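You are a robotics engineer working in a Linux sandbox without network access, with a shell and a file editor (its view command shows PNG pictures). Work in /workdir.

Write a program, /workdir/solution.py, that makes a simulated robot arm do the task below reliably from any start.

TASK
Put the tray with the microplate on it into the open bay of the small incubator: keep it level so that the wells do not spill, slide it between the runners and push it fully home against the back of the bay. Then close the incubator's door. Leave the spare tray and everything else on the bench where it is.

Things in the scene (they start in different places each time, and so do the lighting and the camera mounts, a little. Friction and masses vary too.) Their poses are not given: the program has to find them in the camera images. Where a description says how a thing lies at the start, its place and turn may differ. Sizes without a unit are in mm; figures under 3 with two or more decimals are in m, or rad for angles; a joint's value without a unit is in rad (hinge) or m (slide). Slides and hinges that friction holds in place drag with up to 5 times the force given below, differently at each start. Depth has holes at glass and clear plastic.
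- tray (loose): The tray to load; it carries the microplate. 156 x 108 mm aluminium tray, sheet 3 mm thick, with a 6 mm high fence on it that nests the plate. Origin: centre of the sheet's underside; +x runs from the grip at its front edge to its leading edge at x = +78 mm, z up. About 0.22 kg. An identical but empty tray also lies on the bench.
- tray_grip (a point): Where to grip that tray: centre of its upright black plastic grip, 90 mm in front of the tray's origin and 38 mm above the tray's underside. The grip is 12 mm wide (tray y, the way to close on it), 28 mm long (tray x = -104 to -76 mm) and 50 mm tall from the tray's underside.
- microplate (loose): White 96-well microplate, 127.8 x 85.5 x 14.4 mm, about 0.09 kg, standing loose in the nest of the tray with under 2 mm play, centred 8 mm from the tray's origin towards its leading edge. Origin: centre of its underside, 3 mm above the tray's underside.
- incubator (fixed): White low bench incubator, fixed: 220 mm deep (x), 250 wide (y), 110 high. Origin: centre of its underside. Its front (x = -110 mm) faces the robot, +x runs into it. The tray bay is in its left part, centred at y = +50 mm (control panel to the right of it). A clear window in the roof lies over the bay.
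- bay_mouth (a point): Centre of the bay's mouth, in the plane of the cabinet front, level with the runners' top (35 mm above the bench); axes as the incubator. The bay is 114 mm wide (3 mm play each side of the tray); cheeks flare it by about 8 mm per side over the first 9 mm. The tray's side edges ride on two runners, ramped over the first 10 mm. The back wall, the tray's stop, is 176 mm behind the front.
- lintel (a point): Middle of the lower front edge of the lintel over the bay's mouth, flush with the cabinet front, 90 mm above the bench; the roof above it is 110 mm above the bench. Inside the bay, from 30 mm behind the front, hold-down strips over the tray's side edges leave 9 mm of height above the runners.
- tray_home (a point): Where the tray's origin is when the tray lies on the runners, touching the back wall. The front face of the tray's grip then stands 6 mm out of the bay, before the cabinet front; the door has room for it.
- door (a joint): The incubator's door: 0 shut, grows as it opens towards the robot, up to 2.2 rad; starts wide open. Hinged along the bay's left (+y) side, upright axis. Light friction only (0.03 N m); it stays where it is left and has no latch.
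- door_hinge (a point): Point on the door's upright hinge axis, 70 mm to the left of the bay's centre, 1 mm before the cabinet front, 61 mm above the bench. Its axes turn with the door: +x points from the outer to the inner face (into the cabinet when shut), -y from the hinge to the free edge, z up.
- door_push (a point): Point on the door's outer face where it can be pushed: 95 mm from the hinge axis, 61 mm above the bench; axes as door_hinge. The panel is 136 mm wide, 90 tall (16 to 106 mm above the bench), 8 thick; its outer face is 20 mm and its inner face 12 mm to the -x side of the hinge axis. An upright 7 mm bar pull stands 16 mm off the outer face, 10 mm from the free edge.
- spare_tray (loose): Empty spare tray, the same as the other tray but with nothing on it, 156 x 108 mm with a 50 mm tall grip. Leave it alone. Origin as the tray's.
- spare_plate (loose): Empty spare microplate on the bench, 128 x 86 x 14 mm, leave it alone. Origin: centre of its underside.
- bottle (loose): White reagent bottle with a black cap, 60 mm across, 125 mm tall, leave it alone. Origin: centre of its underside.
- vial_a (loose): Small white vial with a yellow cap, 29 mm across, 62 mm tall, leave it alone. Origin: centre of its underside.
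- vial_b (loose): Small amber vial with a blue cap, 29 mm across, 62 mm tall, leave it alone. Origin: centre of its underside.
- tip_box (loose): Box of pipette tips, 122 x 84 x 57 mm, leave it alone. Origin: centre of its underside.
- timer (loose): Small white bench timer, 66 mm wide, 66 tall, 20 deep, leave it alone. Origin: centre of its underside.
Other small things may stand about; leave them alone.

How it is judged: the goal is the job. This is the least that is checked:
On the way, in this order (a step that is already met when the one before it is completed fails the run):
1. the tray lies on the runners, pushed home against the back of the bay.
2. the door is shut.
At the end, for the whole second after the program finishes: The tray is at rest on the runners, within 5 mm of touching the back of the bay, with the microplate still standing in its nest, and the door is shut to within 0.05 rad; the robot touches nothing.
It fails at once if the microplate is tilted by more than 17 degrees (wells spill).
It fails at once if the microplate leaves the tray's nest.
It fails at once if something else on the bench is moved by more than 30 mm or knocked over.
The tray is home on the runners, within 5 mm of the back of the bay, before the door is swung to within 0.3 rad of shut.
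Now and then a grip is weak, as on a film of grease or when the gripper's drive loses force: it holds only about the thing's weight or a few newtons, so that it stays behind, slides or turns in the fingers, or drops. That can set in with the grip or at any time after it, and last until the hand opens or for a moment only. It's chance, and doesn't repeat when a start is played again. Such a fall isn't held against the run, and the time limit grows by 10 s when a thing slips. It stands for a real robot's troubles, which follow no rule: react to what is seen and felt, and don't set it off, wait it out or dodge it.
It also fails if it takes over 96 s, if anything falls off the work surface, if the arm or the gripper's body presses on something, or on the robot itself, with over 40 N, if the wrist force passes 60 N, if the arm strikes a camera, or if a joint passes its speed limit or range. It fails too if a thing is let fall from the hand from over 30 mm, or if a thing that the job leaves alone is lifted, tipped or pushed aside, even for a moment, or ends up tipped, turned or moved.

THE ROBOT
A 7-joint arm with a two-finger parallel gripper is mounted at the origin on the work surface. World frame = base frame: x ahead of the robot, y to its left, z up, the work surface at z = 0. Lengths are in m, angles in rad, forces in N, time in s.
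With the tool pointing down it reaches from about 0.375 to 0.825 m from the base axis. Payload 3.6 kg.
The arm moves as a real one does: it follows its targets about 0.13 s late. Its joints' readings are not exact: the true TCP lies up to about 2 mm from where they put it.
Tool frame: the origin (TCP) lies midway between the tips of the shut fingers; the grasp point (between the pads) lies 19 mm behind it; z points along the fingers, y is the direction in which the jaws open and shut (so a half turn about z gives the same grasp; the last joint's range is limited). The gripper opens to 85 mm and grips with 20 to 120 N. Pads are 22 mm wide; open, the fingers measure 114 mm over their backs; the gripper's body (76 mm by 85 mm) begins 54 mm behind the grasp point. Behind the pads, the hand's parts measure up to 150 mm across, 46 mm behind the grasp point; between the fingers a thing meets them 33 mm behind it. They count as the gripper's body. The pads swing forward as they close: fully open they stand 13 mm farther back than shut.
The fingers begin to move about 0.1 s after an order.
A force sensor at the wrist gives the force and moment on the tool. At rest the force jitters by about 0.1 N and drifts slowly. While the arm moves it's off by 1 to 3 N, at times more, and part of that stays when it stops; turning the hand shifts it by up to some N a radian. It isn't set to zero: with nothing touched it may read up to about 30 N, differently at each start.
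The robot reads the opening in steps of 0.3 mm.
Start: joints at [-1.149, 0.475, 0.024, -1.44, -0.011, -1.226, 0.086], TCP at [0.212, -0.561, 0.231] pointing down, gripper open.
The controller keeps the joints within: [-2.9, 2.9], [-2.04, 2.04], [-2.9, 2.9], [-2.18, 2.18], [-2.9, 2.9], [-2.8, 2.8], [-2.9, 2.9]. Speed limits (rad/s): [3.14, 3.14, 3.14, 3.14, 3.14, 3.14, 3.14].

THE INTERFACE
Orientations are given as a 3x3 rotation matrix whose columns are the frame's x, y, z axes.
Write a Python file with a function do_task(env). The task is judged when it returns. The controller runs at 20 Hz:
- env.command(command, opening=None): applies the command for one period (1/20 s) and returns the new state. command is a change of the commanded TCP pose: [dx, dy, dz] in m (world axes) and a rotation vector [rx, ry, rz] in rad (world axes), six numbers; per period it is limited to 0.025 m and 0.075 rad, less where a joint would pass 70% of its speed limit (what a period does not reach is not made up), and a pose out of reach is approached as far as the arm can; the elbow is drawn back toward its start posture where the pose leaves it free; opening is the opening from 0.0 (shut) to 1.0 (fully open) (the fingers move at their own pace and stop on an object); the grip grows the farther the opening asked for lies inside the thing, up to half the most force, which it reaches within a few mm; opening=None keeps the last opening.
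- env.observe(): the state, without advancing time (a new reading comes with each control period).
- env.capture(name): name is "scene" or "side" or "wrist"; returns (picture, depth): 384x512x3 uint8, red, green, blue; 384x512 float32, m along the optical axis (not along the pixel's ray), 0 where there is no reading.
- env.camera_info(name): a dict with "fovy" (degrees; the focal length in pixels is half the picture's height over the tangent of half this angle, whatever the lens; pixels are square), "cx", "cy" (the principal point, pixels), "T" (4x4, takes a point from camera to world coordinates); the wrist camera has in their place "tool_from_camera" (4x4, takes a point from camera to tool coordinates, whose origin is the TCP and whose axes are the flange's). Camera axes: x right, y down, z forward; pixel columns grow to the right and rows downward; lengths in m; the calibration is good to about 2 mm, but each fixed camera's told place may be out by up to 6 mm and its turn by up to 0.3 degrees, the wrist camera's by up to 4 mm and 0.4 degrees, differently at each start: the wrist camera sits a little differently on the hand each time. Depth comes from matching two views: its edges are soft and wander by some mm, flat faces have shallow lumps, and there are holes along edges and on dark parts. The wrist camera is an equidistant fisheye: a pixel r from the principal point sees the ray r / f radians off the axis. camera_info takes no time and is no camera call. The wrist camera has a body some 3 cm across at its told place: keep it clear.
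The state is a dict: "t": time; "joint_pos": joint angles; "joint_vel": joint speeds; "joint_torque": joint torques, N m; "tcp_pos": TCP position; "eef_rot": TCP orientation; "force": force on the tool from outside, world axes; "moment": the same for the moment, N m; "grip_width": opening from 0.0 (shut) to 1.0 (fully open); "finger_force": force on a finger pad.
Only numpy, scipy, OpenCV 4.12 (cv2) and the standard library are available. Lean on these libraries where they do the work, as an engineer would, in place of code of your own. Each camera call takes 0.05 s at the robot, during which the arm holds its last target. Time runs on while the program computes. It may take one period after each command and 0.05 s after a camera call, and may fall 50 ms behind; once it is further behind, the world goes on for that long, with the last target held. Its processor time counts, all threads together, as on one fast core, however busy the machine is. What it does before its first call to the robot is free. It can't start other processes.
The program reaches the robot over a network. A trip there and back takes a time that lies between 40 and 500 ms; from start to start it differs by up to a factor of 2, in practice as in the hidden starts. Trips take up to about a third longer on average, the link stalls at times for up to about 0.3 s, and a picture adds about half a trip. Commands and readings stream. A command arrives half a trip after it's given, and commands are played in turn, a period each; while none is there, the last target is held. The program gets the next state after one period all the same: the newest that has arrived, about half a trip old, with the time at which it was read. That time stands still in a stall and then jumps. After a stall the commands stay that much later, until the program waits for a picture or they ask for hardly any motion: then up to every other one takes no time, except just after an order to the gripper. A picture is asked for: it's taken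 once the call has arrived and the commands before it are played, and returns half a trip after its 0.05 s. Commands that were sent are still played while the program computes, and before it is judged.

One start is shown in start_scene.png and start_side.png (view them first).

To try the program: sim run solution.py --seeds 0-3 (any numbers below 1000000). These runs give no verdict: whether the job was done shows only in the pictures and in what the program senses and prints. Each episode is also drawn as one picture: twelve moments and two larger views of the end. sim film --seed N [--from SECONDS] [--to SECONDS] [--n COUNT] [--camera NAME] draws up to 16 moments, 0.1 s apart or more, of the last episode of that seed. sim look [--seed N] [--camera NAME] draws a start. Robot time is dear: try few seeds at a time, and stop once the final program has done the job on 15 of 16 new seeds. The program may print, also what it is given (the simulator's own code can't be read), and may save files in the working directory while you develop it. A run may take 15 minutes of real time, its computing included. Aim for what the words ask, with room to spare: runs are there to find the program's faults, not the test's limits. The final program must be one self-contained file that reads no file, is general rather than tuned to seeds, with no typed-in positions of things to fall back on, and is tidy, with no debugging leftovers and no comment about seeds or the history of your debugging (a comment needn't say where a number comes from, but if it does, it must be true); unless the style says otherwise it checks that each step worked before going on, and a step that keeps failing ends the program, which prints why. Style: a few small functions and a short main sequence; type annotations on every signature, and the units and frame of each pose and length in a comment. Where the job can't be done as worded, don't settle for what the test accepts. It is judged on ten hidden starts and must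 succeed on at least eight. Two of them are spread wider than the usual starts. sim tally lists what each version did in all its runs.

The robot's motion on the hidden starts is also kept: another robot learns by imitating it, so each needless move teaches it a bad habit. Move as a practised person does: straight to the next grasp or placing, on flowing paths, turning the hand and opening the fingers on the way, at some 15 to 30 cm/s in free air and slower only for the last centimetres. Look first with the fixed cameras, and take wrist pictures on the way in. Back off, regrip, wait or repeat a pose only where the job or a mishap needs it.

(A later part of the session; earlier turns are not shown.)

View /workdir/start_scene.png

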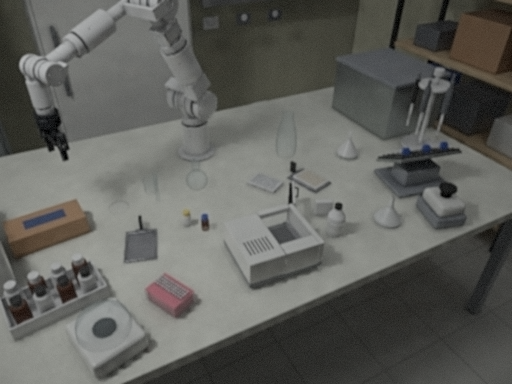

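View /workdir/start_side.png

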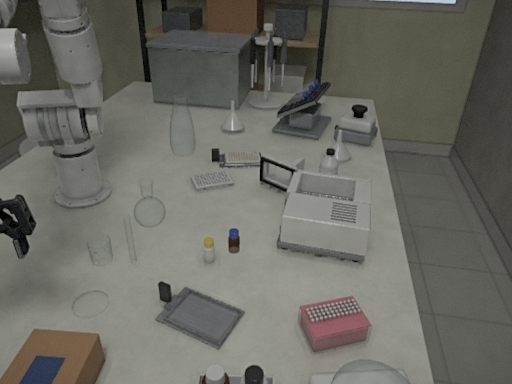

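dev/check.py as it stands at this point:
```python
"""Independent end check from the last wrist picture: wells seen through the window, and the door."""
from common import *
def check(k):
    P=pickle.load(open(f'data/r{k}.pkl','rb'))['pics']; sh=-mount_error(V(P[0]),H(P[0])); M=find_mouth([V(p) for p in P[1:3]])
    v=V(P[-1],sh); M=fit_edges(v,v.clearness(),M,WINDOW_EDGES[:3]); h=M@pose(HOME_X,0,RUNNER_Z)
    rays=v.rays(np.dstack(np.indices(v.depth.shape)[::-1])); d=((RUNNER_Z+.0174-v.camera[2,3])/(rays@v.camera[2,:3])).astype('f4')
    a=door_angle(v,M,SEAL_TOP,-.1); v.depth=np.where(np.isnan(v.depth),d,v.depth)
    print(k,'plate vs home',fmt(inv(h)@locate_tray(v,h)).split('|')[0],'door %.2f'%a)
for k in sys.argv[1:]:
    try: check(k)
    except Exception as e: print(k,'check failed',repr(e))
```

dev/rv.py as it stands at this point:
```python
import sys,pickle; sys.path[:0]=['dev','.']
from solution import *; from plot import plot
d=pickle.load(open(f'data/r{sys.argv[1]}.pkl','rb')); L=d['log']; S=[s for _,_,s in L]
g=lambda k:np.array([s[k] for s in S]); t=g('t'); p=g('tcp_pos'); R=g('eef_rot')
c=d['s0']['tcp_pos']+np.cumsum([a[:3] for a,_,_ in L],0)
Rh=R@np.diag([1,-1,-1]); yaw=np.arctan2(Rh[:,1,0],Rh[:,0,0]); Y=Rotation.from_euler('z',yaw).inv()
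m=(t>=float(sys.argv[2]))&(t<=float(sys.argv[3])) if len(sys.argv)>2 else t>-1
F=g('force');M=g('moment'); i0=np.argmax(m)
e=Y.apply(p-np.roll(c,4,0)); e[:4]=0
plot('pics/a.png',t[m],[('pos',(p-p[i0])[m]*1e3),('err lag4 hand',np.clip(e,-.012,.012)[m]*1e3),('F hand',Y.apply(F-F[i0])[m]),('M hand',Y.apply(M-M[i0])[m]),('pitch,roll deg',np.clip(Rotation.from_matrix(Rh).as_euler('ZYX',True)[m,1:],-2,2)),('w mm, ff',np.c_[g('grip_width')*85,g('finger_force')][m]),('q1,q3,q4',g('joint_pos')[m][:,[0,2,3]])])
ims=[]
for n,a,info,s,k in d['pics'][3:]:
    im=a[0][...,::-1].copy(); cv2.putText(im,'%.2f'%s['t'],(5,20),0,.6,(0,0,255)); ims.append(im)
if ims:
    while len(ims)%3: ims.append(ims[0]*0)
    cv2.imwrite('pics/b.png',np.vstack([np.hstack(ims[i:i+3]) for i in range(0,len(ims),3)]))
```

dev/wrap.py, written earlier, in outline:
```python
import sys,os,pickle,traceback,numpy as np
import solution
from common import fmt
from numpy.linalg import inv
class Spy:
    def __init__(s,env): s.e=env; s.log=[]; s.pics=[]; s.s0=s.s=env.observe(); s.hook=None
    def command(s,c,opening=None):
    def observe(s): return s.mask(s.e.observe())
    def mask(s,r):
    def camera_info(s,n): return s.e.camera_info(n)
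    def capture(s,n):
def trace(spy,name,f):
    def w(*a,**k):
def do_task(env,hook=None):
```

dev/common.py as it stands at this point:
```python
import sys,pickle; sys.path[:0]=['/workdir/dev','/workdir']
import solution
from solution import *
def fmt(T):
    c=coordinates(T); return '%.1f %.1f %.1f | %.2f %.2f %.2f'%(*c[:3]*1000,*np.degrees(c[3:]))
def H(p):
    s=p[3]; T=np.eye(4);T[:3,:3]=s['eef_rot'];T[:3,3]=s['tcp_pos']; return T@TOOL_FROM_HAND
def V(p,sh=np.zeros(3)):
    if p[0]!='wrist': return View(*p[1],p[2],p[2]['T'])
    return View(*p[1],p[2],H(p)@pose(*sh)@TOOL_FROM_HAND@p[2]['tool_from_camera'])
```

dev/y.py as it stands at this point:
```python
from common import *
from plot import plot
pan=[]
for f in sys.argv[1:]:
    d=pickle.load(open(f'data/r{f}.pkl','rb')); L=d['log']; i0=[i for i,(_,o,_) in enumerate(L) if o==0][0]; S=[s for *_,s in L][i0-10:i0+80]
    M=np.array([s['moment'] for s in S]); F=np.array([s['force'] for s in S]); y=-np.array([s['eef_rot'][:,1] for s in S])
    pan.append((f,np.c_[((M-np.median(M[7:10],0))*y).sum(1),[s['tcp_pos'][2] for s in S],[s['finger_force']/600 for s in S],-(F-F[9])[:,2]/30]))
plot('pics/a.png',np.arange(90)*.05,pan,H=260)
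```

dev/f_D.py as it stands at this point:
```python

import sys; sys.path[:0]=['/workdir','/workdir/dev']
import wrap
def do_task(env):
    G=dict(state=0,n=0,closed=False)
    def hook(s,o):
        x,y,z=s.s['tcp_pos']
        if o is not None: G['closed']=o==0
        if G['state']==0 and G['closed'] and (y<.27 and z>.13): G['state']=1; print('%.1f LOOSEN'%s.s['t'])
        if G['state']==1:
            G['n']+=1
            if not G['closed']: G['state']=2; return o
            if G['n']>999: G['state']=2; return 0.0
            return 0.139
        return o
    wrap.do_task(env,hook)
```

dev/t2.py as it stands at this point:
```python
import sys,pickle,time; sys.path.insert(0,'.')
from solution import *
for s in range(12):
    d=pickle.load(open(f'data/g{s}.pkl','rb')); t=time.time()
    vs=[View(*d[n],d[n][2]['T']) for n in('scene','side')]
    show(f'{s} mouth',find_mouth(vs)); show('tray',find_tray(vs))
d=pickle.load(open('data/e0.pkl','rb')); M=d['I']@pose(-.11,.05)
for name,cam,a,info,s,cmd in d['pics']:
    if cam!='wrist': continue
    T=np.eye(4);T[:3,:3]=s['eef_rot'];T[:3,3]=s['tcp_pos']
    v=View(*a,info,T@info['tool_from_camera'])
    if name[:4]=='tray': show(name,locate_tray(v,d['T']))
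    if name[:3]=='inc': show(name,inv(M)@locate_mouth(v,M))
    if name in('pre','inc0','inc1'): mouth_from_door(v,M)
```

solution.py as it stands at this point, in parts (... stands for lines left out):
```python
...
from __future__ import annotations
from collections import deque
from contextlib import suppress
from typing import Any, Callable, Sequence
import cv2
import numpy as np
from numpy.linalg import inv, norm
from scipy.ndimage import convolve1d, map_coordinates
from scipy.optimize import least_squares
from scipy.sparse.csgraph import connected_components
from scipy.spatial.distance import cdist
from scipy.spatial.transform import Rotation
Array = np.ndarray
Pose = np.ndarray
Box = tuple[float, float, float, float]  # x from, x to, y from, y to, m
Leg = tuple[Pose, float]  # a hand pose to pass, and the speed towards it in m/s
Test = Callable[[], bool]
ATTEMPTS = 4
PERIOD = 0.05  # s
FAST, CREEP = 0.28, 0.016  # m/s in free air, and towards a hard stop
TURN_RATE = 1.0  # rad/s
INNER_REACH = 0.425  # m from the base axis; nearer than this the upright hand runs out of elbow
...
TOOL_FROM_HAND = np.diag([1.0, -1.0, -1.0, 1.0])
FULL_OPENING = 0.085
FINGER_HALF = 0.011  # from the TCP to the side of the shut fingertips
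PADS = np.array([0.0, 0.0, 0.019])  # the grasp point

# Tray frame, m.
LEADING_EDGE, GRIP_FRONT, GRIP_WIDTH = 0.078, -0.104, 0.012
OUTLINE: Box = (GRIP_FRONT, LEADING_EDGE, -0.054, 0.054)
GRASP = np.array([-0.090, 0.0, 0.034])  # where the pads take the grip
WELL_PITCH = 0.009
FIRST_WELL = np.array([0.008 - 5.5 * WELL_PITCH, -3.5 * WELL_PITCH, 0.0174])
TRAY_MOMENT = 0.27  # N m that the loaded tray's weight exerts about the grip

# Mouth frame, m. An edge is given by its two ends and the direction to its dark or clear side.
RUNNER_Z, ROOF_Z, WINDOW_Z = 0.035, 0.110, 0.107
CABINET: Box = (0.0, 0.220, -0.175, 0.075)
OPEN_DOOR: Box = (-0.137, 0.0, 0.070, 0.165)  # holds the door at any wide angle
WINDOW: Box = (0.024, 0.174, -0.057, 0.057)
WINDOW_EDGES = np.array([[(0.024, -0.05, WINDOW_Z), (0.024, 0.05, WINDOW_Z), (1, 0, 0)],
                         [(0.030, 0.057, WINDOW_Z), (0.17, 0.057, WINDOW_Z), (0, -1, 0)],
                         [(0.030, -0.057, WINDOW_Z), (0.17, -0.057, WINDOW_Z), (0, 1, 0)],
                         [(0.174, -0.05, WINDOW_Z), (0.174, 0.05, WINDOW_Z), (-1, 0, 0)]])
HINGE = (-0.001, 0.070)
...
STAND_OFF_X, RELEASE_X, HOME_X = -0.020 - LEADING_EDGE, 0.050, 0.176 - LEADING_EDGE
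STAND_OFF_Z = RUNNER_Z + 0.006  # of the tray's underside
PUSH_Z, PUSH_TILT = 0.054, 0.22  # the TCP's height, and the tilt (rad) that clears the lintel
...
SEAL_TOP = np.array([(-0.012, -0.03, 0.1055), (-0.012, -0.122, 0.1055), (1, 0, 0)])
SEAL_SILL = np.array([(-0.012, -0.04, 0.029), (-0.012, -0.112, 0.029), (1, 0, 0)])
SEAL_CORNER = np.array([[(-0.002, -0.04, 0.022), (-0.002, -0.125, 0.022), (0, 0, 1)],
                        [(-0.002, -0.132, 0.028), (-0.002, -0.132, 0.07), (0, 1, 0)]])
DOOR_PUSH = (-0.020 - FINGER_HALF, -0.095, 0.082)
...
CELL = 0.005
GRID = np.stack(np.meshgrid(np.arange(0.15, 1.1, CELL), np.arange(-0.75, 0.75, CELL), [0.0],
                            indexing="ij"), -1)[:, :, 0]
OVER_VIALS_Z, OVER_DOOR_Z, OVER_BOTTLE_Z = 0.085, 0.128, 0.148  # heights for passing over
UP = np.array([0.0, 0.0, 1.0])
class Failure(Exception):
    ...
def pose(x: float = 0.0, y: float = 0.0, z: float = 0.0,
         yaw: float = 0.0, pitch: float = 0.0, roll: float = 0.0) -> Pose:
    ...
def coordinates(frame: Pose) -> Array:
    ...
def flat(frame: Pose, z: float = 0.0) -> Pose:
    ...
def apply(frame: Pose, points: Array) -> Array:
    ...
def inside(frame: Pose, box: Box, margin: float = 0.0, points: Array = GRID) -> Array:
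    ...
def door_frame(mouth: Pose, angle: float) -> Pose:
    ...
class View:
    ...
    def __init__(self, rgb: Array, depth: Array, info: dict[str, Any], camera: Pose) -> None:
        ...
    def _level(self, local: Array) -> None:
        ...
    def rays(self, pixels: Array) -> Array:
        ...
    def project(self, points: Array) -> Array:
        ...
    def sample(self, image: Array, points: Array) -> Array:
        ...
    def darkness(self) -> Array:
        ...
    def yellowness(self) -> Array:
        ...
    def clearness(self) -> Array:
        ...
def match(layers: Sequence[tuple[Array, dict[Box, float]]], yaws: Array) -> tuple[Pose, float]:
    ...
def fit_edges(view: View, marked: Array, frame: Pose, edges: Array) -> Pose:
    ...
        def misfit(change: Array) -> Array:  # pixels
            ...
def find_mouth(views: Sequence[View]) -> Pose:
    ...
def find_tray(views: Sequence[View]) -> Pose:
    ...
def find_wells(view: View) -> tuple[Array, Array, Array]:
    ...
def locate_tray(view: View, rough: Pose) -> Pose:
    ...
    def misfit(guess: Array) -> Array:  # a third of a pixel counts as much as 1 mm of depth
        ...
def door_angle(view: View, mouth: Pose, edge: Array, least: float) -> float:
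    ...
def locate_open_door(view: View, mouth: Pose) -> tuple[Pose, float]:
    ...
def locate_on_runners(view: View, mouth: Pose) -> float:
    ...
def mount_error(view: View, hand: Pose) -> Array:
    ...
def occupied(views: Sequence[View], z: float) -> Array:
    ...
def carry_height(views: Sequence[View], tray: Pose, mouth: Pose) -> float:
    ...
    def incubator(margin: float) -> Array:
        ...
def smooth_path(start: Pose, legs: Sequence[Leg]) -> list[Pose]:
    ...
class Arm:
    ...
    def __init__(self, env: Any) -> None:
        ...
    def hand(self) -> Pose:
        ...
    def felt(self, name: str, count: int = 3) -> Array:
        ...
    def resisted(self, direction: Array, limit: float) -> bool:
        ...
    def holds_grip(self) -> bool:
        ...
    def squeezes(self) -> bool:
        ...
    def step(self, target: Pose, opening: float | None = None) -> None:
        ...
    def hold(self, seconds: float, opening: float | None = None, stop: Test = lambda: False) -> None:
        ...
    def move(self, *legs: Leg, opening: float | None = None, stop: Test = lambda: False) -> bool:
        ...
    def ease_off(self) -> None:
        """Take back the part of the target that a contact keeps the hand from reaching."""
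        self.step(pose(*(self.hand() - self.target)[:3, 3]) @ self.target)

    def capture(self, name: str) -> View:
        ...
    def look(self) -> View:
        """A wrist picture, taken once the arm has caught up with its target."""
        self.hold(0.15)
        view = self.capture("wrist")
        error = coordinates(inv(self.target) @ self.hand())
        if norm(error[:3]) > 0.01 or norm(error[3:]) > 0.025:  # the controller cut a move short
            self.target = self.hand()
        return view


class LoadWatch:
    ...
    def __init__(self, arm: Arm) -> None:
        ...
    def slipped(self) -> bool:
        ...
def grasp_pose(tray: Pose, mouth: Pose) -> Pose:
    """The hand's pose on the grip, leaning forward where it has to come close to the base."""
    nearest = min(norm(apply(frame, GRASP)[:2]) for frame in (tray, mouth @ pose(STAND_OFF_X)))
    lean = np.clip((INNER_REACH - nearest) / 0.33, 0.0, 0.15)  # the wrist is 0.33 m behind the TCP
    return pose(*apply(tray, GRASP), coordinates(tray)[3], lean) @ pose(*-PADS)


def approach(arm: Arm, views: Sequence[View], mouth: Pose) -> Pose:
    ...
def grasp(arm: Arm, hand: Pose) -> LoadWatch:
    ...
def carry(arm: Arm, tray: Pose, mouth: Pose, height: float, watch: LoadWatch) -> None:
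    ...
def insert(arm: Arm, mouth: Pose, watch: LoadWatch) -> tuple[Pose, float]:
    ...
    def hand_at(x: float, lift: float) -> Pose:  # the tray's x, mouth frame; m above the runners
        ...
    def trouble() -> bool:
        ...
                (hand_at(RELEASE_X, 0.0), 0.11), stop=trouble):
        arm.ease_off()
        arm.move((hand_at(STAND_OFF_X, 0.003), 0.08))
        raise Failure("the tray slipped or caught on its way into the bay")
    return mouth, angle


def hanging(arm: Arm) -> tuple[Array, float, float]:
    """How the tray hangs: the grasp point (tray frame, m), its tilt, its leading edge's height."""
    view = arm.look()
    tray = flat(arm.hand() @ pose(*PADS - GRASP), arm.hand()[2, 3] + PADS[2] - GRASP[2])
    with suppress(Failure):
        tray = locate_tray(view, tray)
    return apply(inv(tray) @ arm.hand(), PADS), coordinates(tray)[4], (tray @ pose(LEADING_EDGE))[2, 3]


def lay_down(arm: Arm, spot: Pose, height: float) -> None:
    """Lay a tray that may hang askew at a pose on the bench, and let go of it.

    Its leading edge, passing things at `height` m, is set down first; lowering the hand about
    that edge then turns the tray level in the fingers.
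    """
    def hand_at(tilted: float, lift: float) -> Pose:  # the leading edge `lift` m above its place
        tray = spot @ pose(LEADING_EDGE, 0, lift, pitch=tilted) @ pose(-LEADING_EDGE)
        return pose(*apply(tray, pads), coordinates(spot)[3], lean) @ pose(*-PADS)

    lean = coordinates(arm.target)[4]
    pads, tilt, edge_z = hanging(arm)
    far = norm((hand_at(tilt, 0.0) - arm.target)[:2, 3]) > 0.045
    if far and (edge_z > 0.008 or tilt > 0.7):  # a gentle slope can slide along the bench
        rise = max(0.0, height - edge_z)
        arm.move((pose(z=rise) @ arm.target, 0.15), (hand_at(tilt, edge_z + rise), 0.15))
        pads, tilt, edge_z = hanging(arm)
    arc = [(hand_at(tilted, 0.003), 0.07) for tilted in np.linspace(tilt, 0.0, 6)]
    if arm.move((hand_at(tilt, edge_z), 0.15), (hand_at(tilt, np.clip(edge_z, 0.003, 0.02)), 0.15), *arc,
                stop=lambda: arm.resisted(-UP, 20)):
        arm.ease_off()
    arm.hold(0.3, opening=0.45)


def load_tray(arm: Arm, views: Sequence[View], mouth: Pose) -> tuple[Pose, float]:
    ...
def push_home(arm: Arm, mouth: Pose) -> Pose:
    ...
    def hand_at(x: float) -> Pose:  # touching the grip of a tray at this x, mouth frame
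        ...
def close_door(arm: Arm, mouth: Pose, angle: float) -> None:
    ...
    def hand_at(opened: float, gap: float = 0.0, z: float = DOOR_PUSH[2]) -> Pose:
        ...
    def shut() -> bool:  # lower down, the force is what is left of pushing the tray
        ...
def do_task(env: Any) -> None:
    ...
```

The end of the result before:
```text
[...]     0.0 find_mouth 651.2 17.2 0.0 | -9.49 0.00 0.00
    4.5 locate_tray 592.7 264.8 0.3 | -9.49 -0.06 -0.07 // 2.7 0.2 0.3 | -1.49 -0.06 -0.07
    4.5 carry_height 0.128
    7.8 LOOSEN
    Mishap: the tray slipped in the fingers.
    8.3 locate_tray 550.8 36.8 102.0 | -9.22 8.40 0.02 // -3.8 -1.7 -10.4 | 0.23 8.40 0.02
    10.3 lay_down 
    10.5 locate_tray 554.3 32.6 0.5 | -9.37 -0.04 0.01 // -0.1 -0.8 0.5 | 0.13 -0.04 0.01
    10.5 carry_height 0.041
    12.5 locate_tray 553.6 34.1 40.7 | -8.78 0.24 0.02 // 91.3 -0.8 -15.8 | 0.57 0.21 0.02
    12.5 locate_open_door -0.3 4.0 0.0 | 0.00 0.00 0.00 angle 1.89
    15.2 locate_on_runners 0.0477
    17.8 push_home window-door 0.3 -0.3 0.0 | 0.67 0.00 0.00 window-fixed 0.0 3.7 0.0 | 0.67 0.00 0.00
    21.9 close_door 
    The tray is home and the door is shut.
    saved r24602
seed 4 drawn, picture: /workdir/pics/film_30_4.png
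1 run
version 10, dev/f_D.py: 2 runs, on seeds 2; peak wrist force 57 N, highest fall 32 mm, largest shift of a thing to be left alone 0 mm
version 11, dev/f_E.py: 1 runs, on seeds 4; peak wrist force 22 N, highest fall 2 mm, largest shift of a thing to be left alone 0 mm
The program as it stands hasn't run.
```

```bash
cd /workdir; python dev/check.py 23064 24602; python dev/rv.py 23064 8 21
```

View /workdir/pics/a.png

View /workdir/pics/b.png

```text
23064 plate vs home 0.7 1.3 0.4  door -0.00
24602 plate vs home 1.1 1.5 0.3  door 0.01
```

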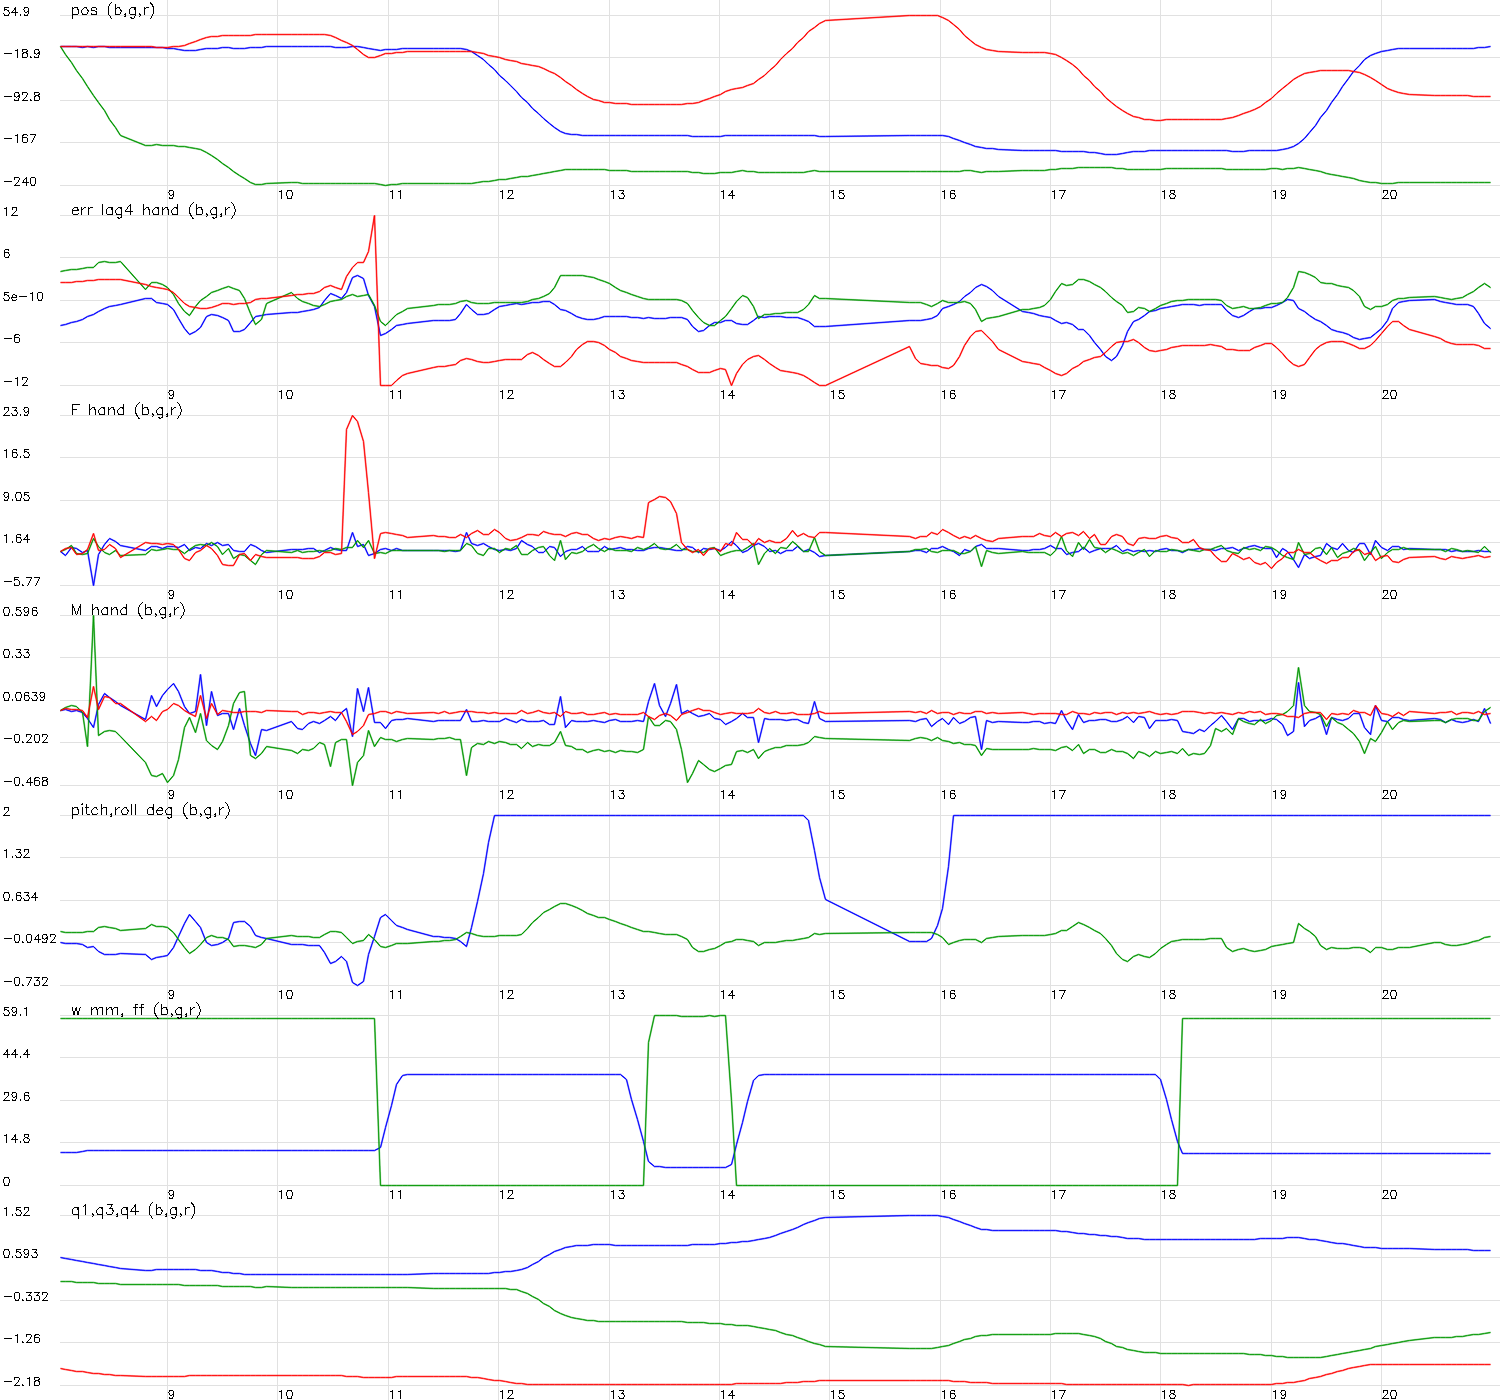

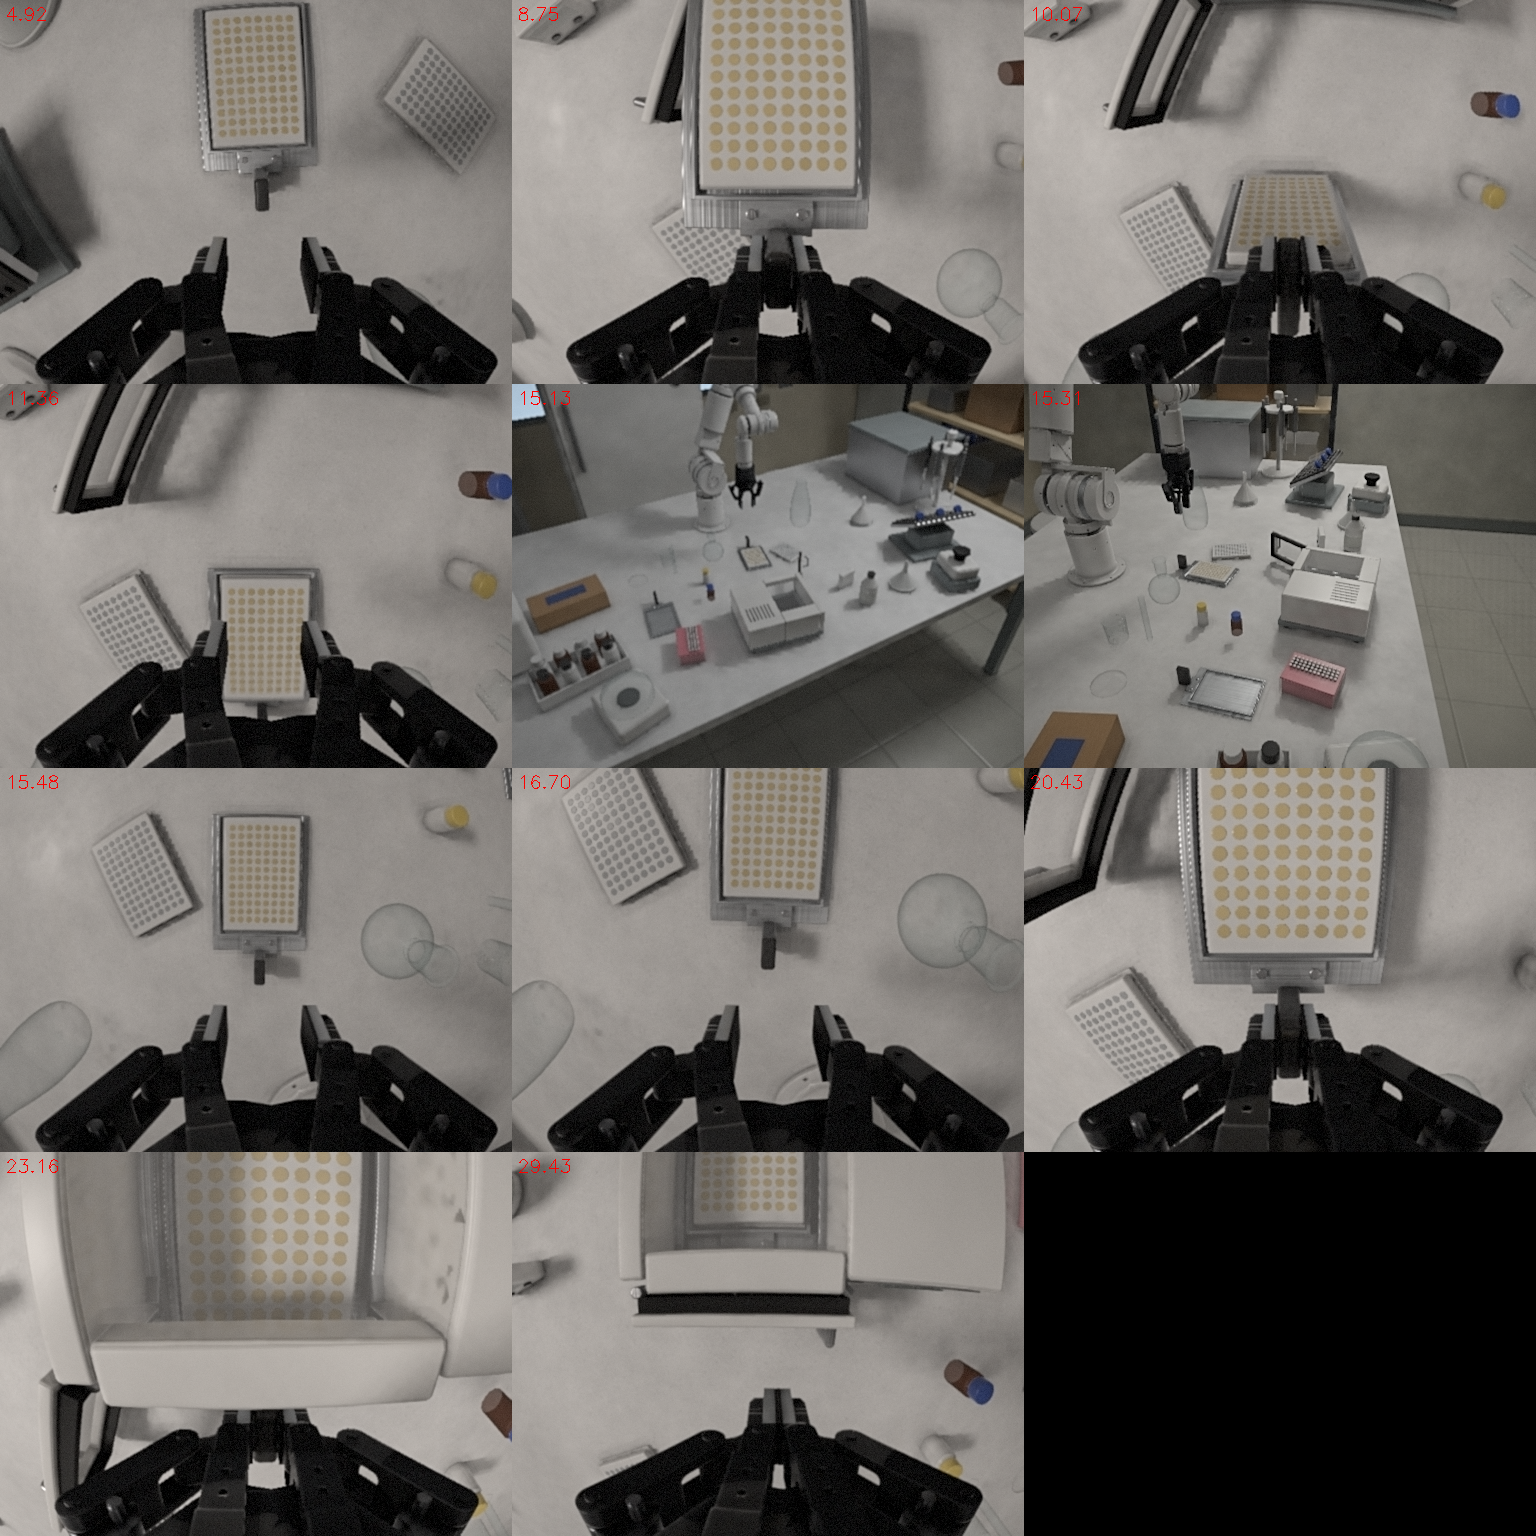

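```bash
cd /workdir; python - <<'E'
s=open('solution.py').read()
def rep(a,b):
    global s
    assert s.count(a)==1,a
    s=s.replace(a,b)
i=s.index('def hanging'); j=s.index('def lay_down')
s=s[:i]+'''def hanging(arm: Arm) -> tuple[Array, float, float]:
    """How the tray hangs: the grasp point (tray frame, m), its tilt, its leading edge's z (m)."""
    view = arm.look()
    pivot = apply(arm.hand(), PADS)  # world frame, m
    ahead, pads = LEADING_EDGE - GRASP[0], GRASP.copy()
    try:
        tray = locate_tray(view, arm.hand())
        tilt, pads[2] = coordinates(tray)[4], apply(inv(tray), pivot)[2]
    except Failure:  # its wells are out of sight: it has swung down as far as it can
        tilt = min(HANGING_TILT, np.arcsin(min(1.0, pivot[2] / np.hypot(ahead, pads[2])))
                   - np.arctan2(pads[2], ahead))
    return pads, tilt, pivot[2] - ahead * np.sin(tilt) - pads[2] * np.cos(tilt)


'''+s[j:]
rep("TRAY_MOMENT = ","HANGING_TILT = 1.3  # rad; the weight then hangs right under the grasp\nTRAY_MOMENT = ")
rep('''        self.step(pose(*(self.hand() - self.target)[:3, 3]) @ self.target)''','''        behind = (self.hand() - self.target)[:3, 3]  # world axes, m
        self.step(pose(*behind / max(1.0, norm(behind) / 0.02)) @ self.target)''')
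rep("norm(error[:3]) > 0.01 or","norm(error[:3]) > 0.007 or")
rep("0.0, 0.15)  # the wrist","0.0, 0.12)  # the wrist")
open('solution.py','w').write(s)
E
cat > dev/f_off.py <<'E'
import sys; sys.path[:0]=['/workdir','/workdir/dev']
import wrap,solution
o=solution.locate_open_door
def off(v,m):
    M,a=o(v,m); return M@solution.pose(0,.007),a
solution.locate_open_door=off
do_task=wrap.do_task
E
sim run dev/f_D.py --seeds 2; sim run dev/f_off.py --seeds 3; sim tally | tail -4
cat > dev/y.py <<'E'
from common import *
om=solution.match
for s in range(12):
    g=pickle.load(open(f'data/g{s}.pkl','rb')); vs=[View(*g[n],g[n][2]['T']) for n in('scene','side')]
    def m(layers,yaws):
        T,a=om(layers,yaws); keep=~inside(T,OUTLINE,.01); T2,b=om([(layers[0][0]*keep,layers[0][1]),layers[1]],yaws)
        print(s,'%.3f other place %.3f flipped %.3f'%(a,b,om(layers,yaws[abs(yaws-coordinates(T)[3])>.8])[1])); return T,a
    solution.match=m; find_tray(vs)
E
python dev/y.py
```

```text
seed 2: ran (28.25 s, 0.33 s of it while the program computed)
  peaks (forces smoothed over 0.04 s; joint_speed as a share of its limit): {'wrist_N': 20.49, 'joint_speed': 0.4}
  printed:
    0.0 find_mouth 616.4 -1.1 0.0 | -9.45 0.00 0.00
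    4.8 locate_tray 510.2 310.3 0.5 | -37.06 -0.13 -0.07 // 3.8 3.5 0.5 | 2.94 -0.13 -0.07
    4.8 carry_height 0.128
    8.1 LOOSEN
    Mishap: the tray slipped in the fingers.
    8.6 locate_tray 514.9 70.2 119.0 | -15.27 8.26 -0.32 // 85.3 -1.7 -27.2 | 0.09 8.46 -0.40
    15.2 lay_down 
    15.3 locate_tray 517.4 12.8 0.8 | -9.64 -0.06 -0.12 // -2.0 -2.5 0.8 | -0.19 -0.06 -0.12
    15.3 carry_height 0.041
    17.4 locate_tray 518.3 15.5 41.2 | -9.14 0.11 -0.08 // 91.0 -1.5 -15.6 | 0.07 0.07 -0.08
    17.4 locate_open_door -1.8 -0.9 0.0 | -0.00 0.00 0.00 angle 2.00
    20.1 locate_on_runners 0.0508
    22.5 push_home window-door -0.3 -0.1 0.0 | 0.28 0.00 0.00 window-fixed -2.1 -1.0 0.0 | 0.28 0.00 0.00
    26.7 close_door 
    The tray is home and the door is shut.
    saved r25677
seed 2 drawn, picture: /workdir/pics/film_31_2.png
1 run
seed 3: ran (19.98 s, 0.29 s of it while the program computed)
  peaks (forces smoothed over 0.04 s; joint_speed as a share of its limit): {'wrist_N': 18.86, 'joint_speed': 0.36}
  printed:
    0.0 find_mouth 596.9 -25.8 0.0 | 1.61 0.00 0.00
    4.5 locate_tray 523.1 265.6 0.4 | -13.37 -0.03 0.04 // -3.3 4.9 0.4 | 2.63 -0.03 0.04
    4.5 carry_height 0.128
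    9.1 locate_tray 499.1 -31.2 43.8 | 1.68 -0.03 -0.06 // 92.4 -1.4 -10.2 | 0.27 -2.48 -0.07
    9.1 locate_open_door -4.3 4.9 0.0 | -0.00 0.00 0.00 angle 1.96
    11.8 locate_on_runners 0.049
    14.3 push_home window-door 0.5 -8.5 0.0 | 0.64 0.00 0.00 window-fixed -3.8 -3.5 0.0 | 0.64 0.00 0.00
    18.5 close_door 
    The tray is home and the door is shut.
    saved r26856
seed 3 drawn, picture: /workdir/pics/film_32_3.png
1 run
version 10, dev/f_D.py: 3 runs, on seeds 2; peak wrist force 57 N, highest fall 32 mm, largest shift of a thing to be left alone 0 mm
version 11, dev/f_E.py: 1 runs, on seeds 4; peak wrist force 22 N, highest fall 2 mm, largest shift of a thing to be left alone 0 mm
version 12, dev/f_off.py: 1 runs, on seeds 3; peak wrist force 19 N, highest fall 2 mm, largest shift of a thing to be left alone 0 mm
The program as it stands hasn't run.
0 0.186 other place 0.082 flipped 0.091
1 0.259 other place 0.091 flipped 0.164
2 0.246 other place 0.076 flipped 0.168
3 0.315 other place 0.069 flipped 0.145
4 0.219 other place 0.082 flipped 0.184
5 0.328 other place 0.085 flipped 0.105
6 0.301 other place 0.086 flipped 0.244
7 0.210 other place 0.062 flipped 0.094
8 0.294 other place 0.080 flipped 0.108
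9 0.281 other place 0.078 flipped 0.078
10 0.144 other place 0.082 flipped 0.082
11 0.284 other place 0.083 flipped 0.094
```

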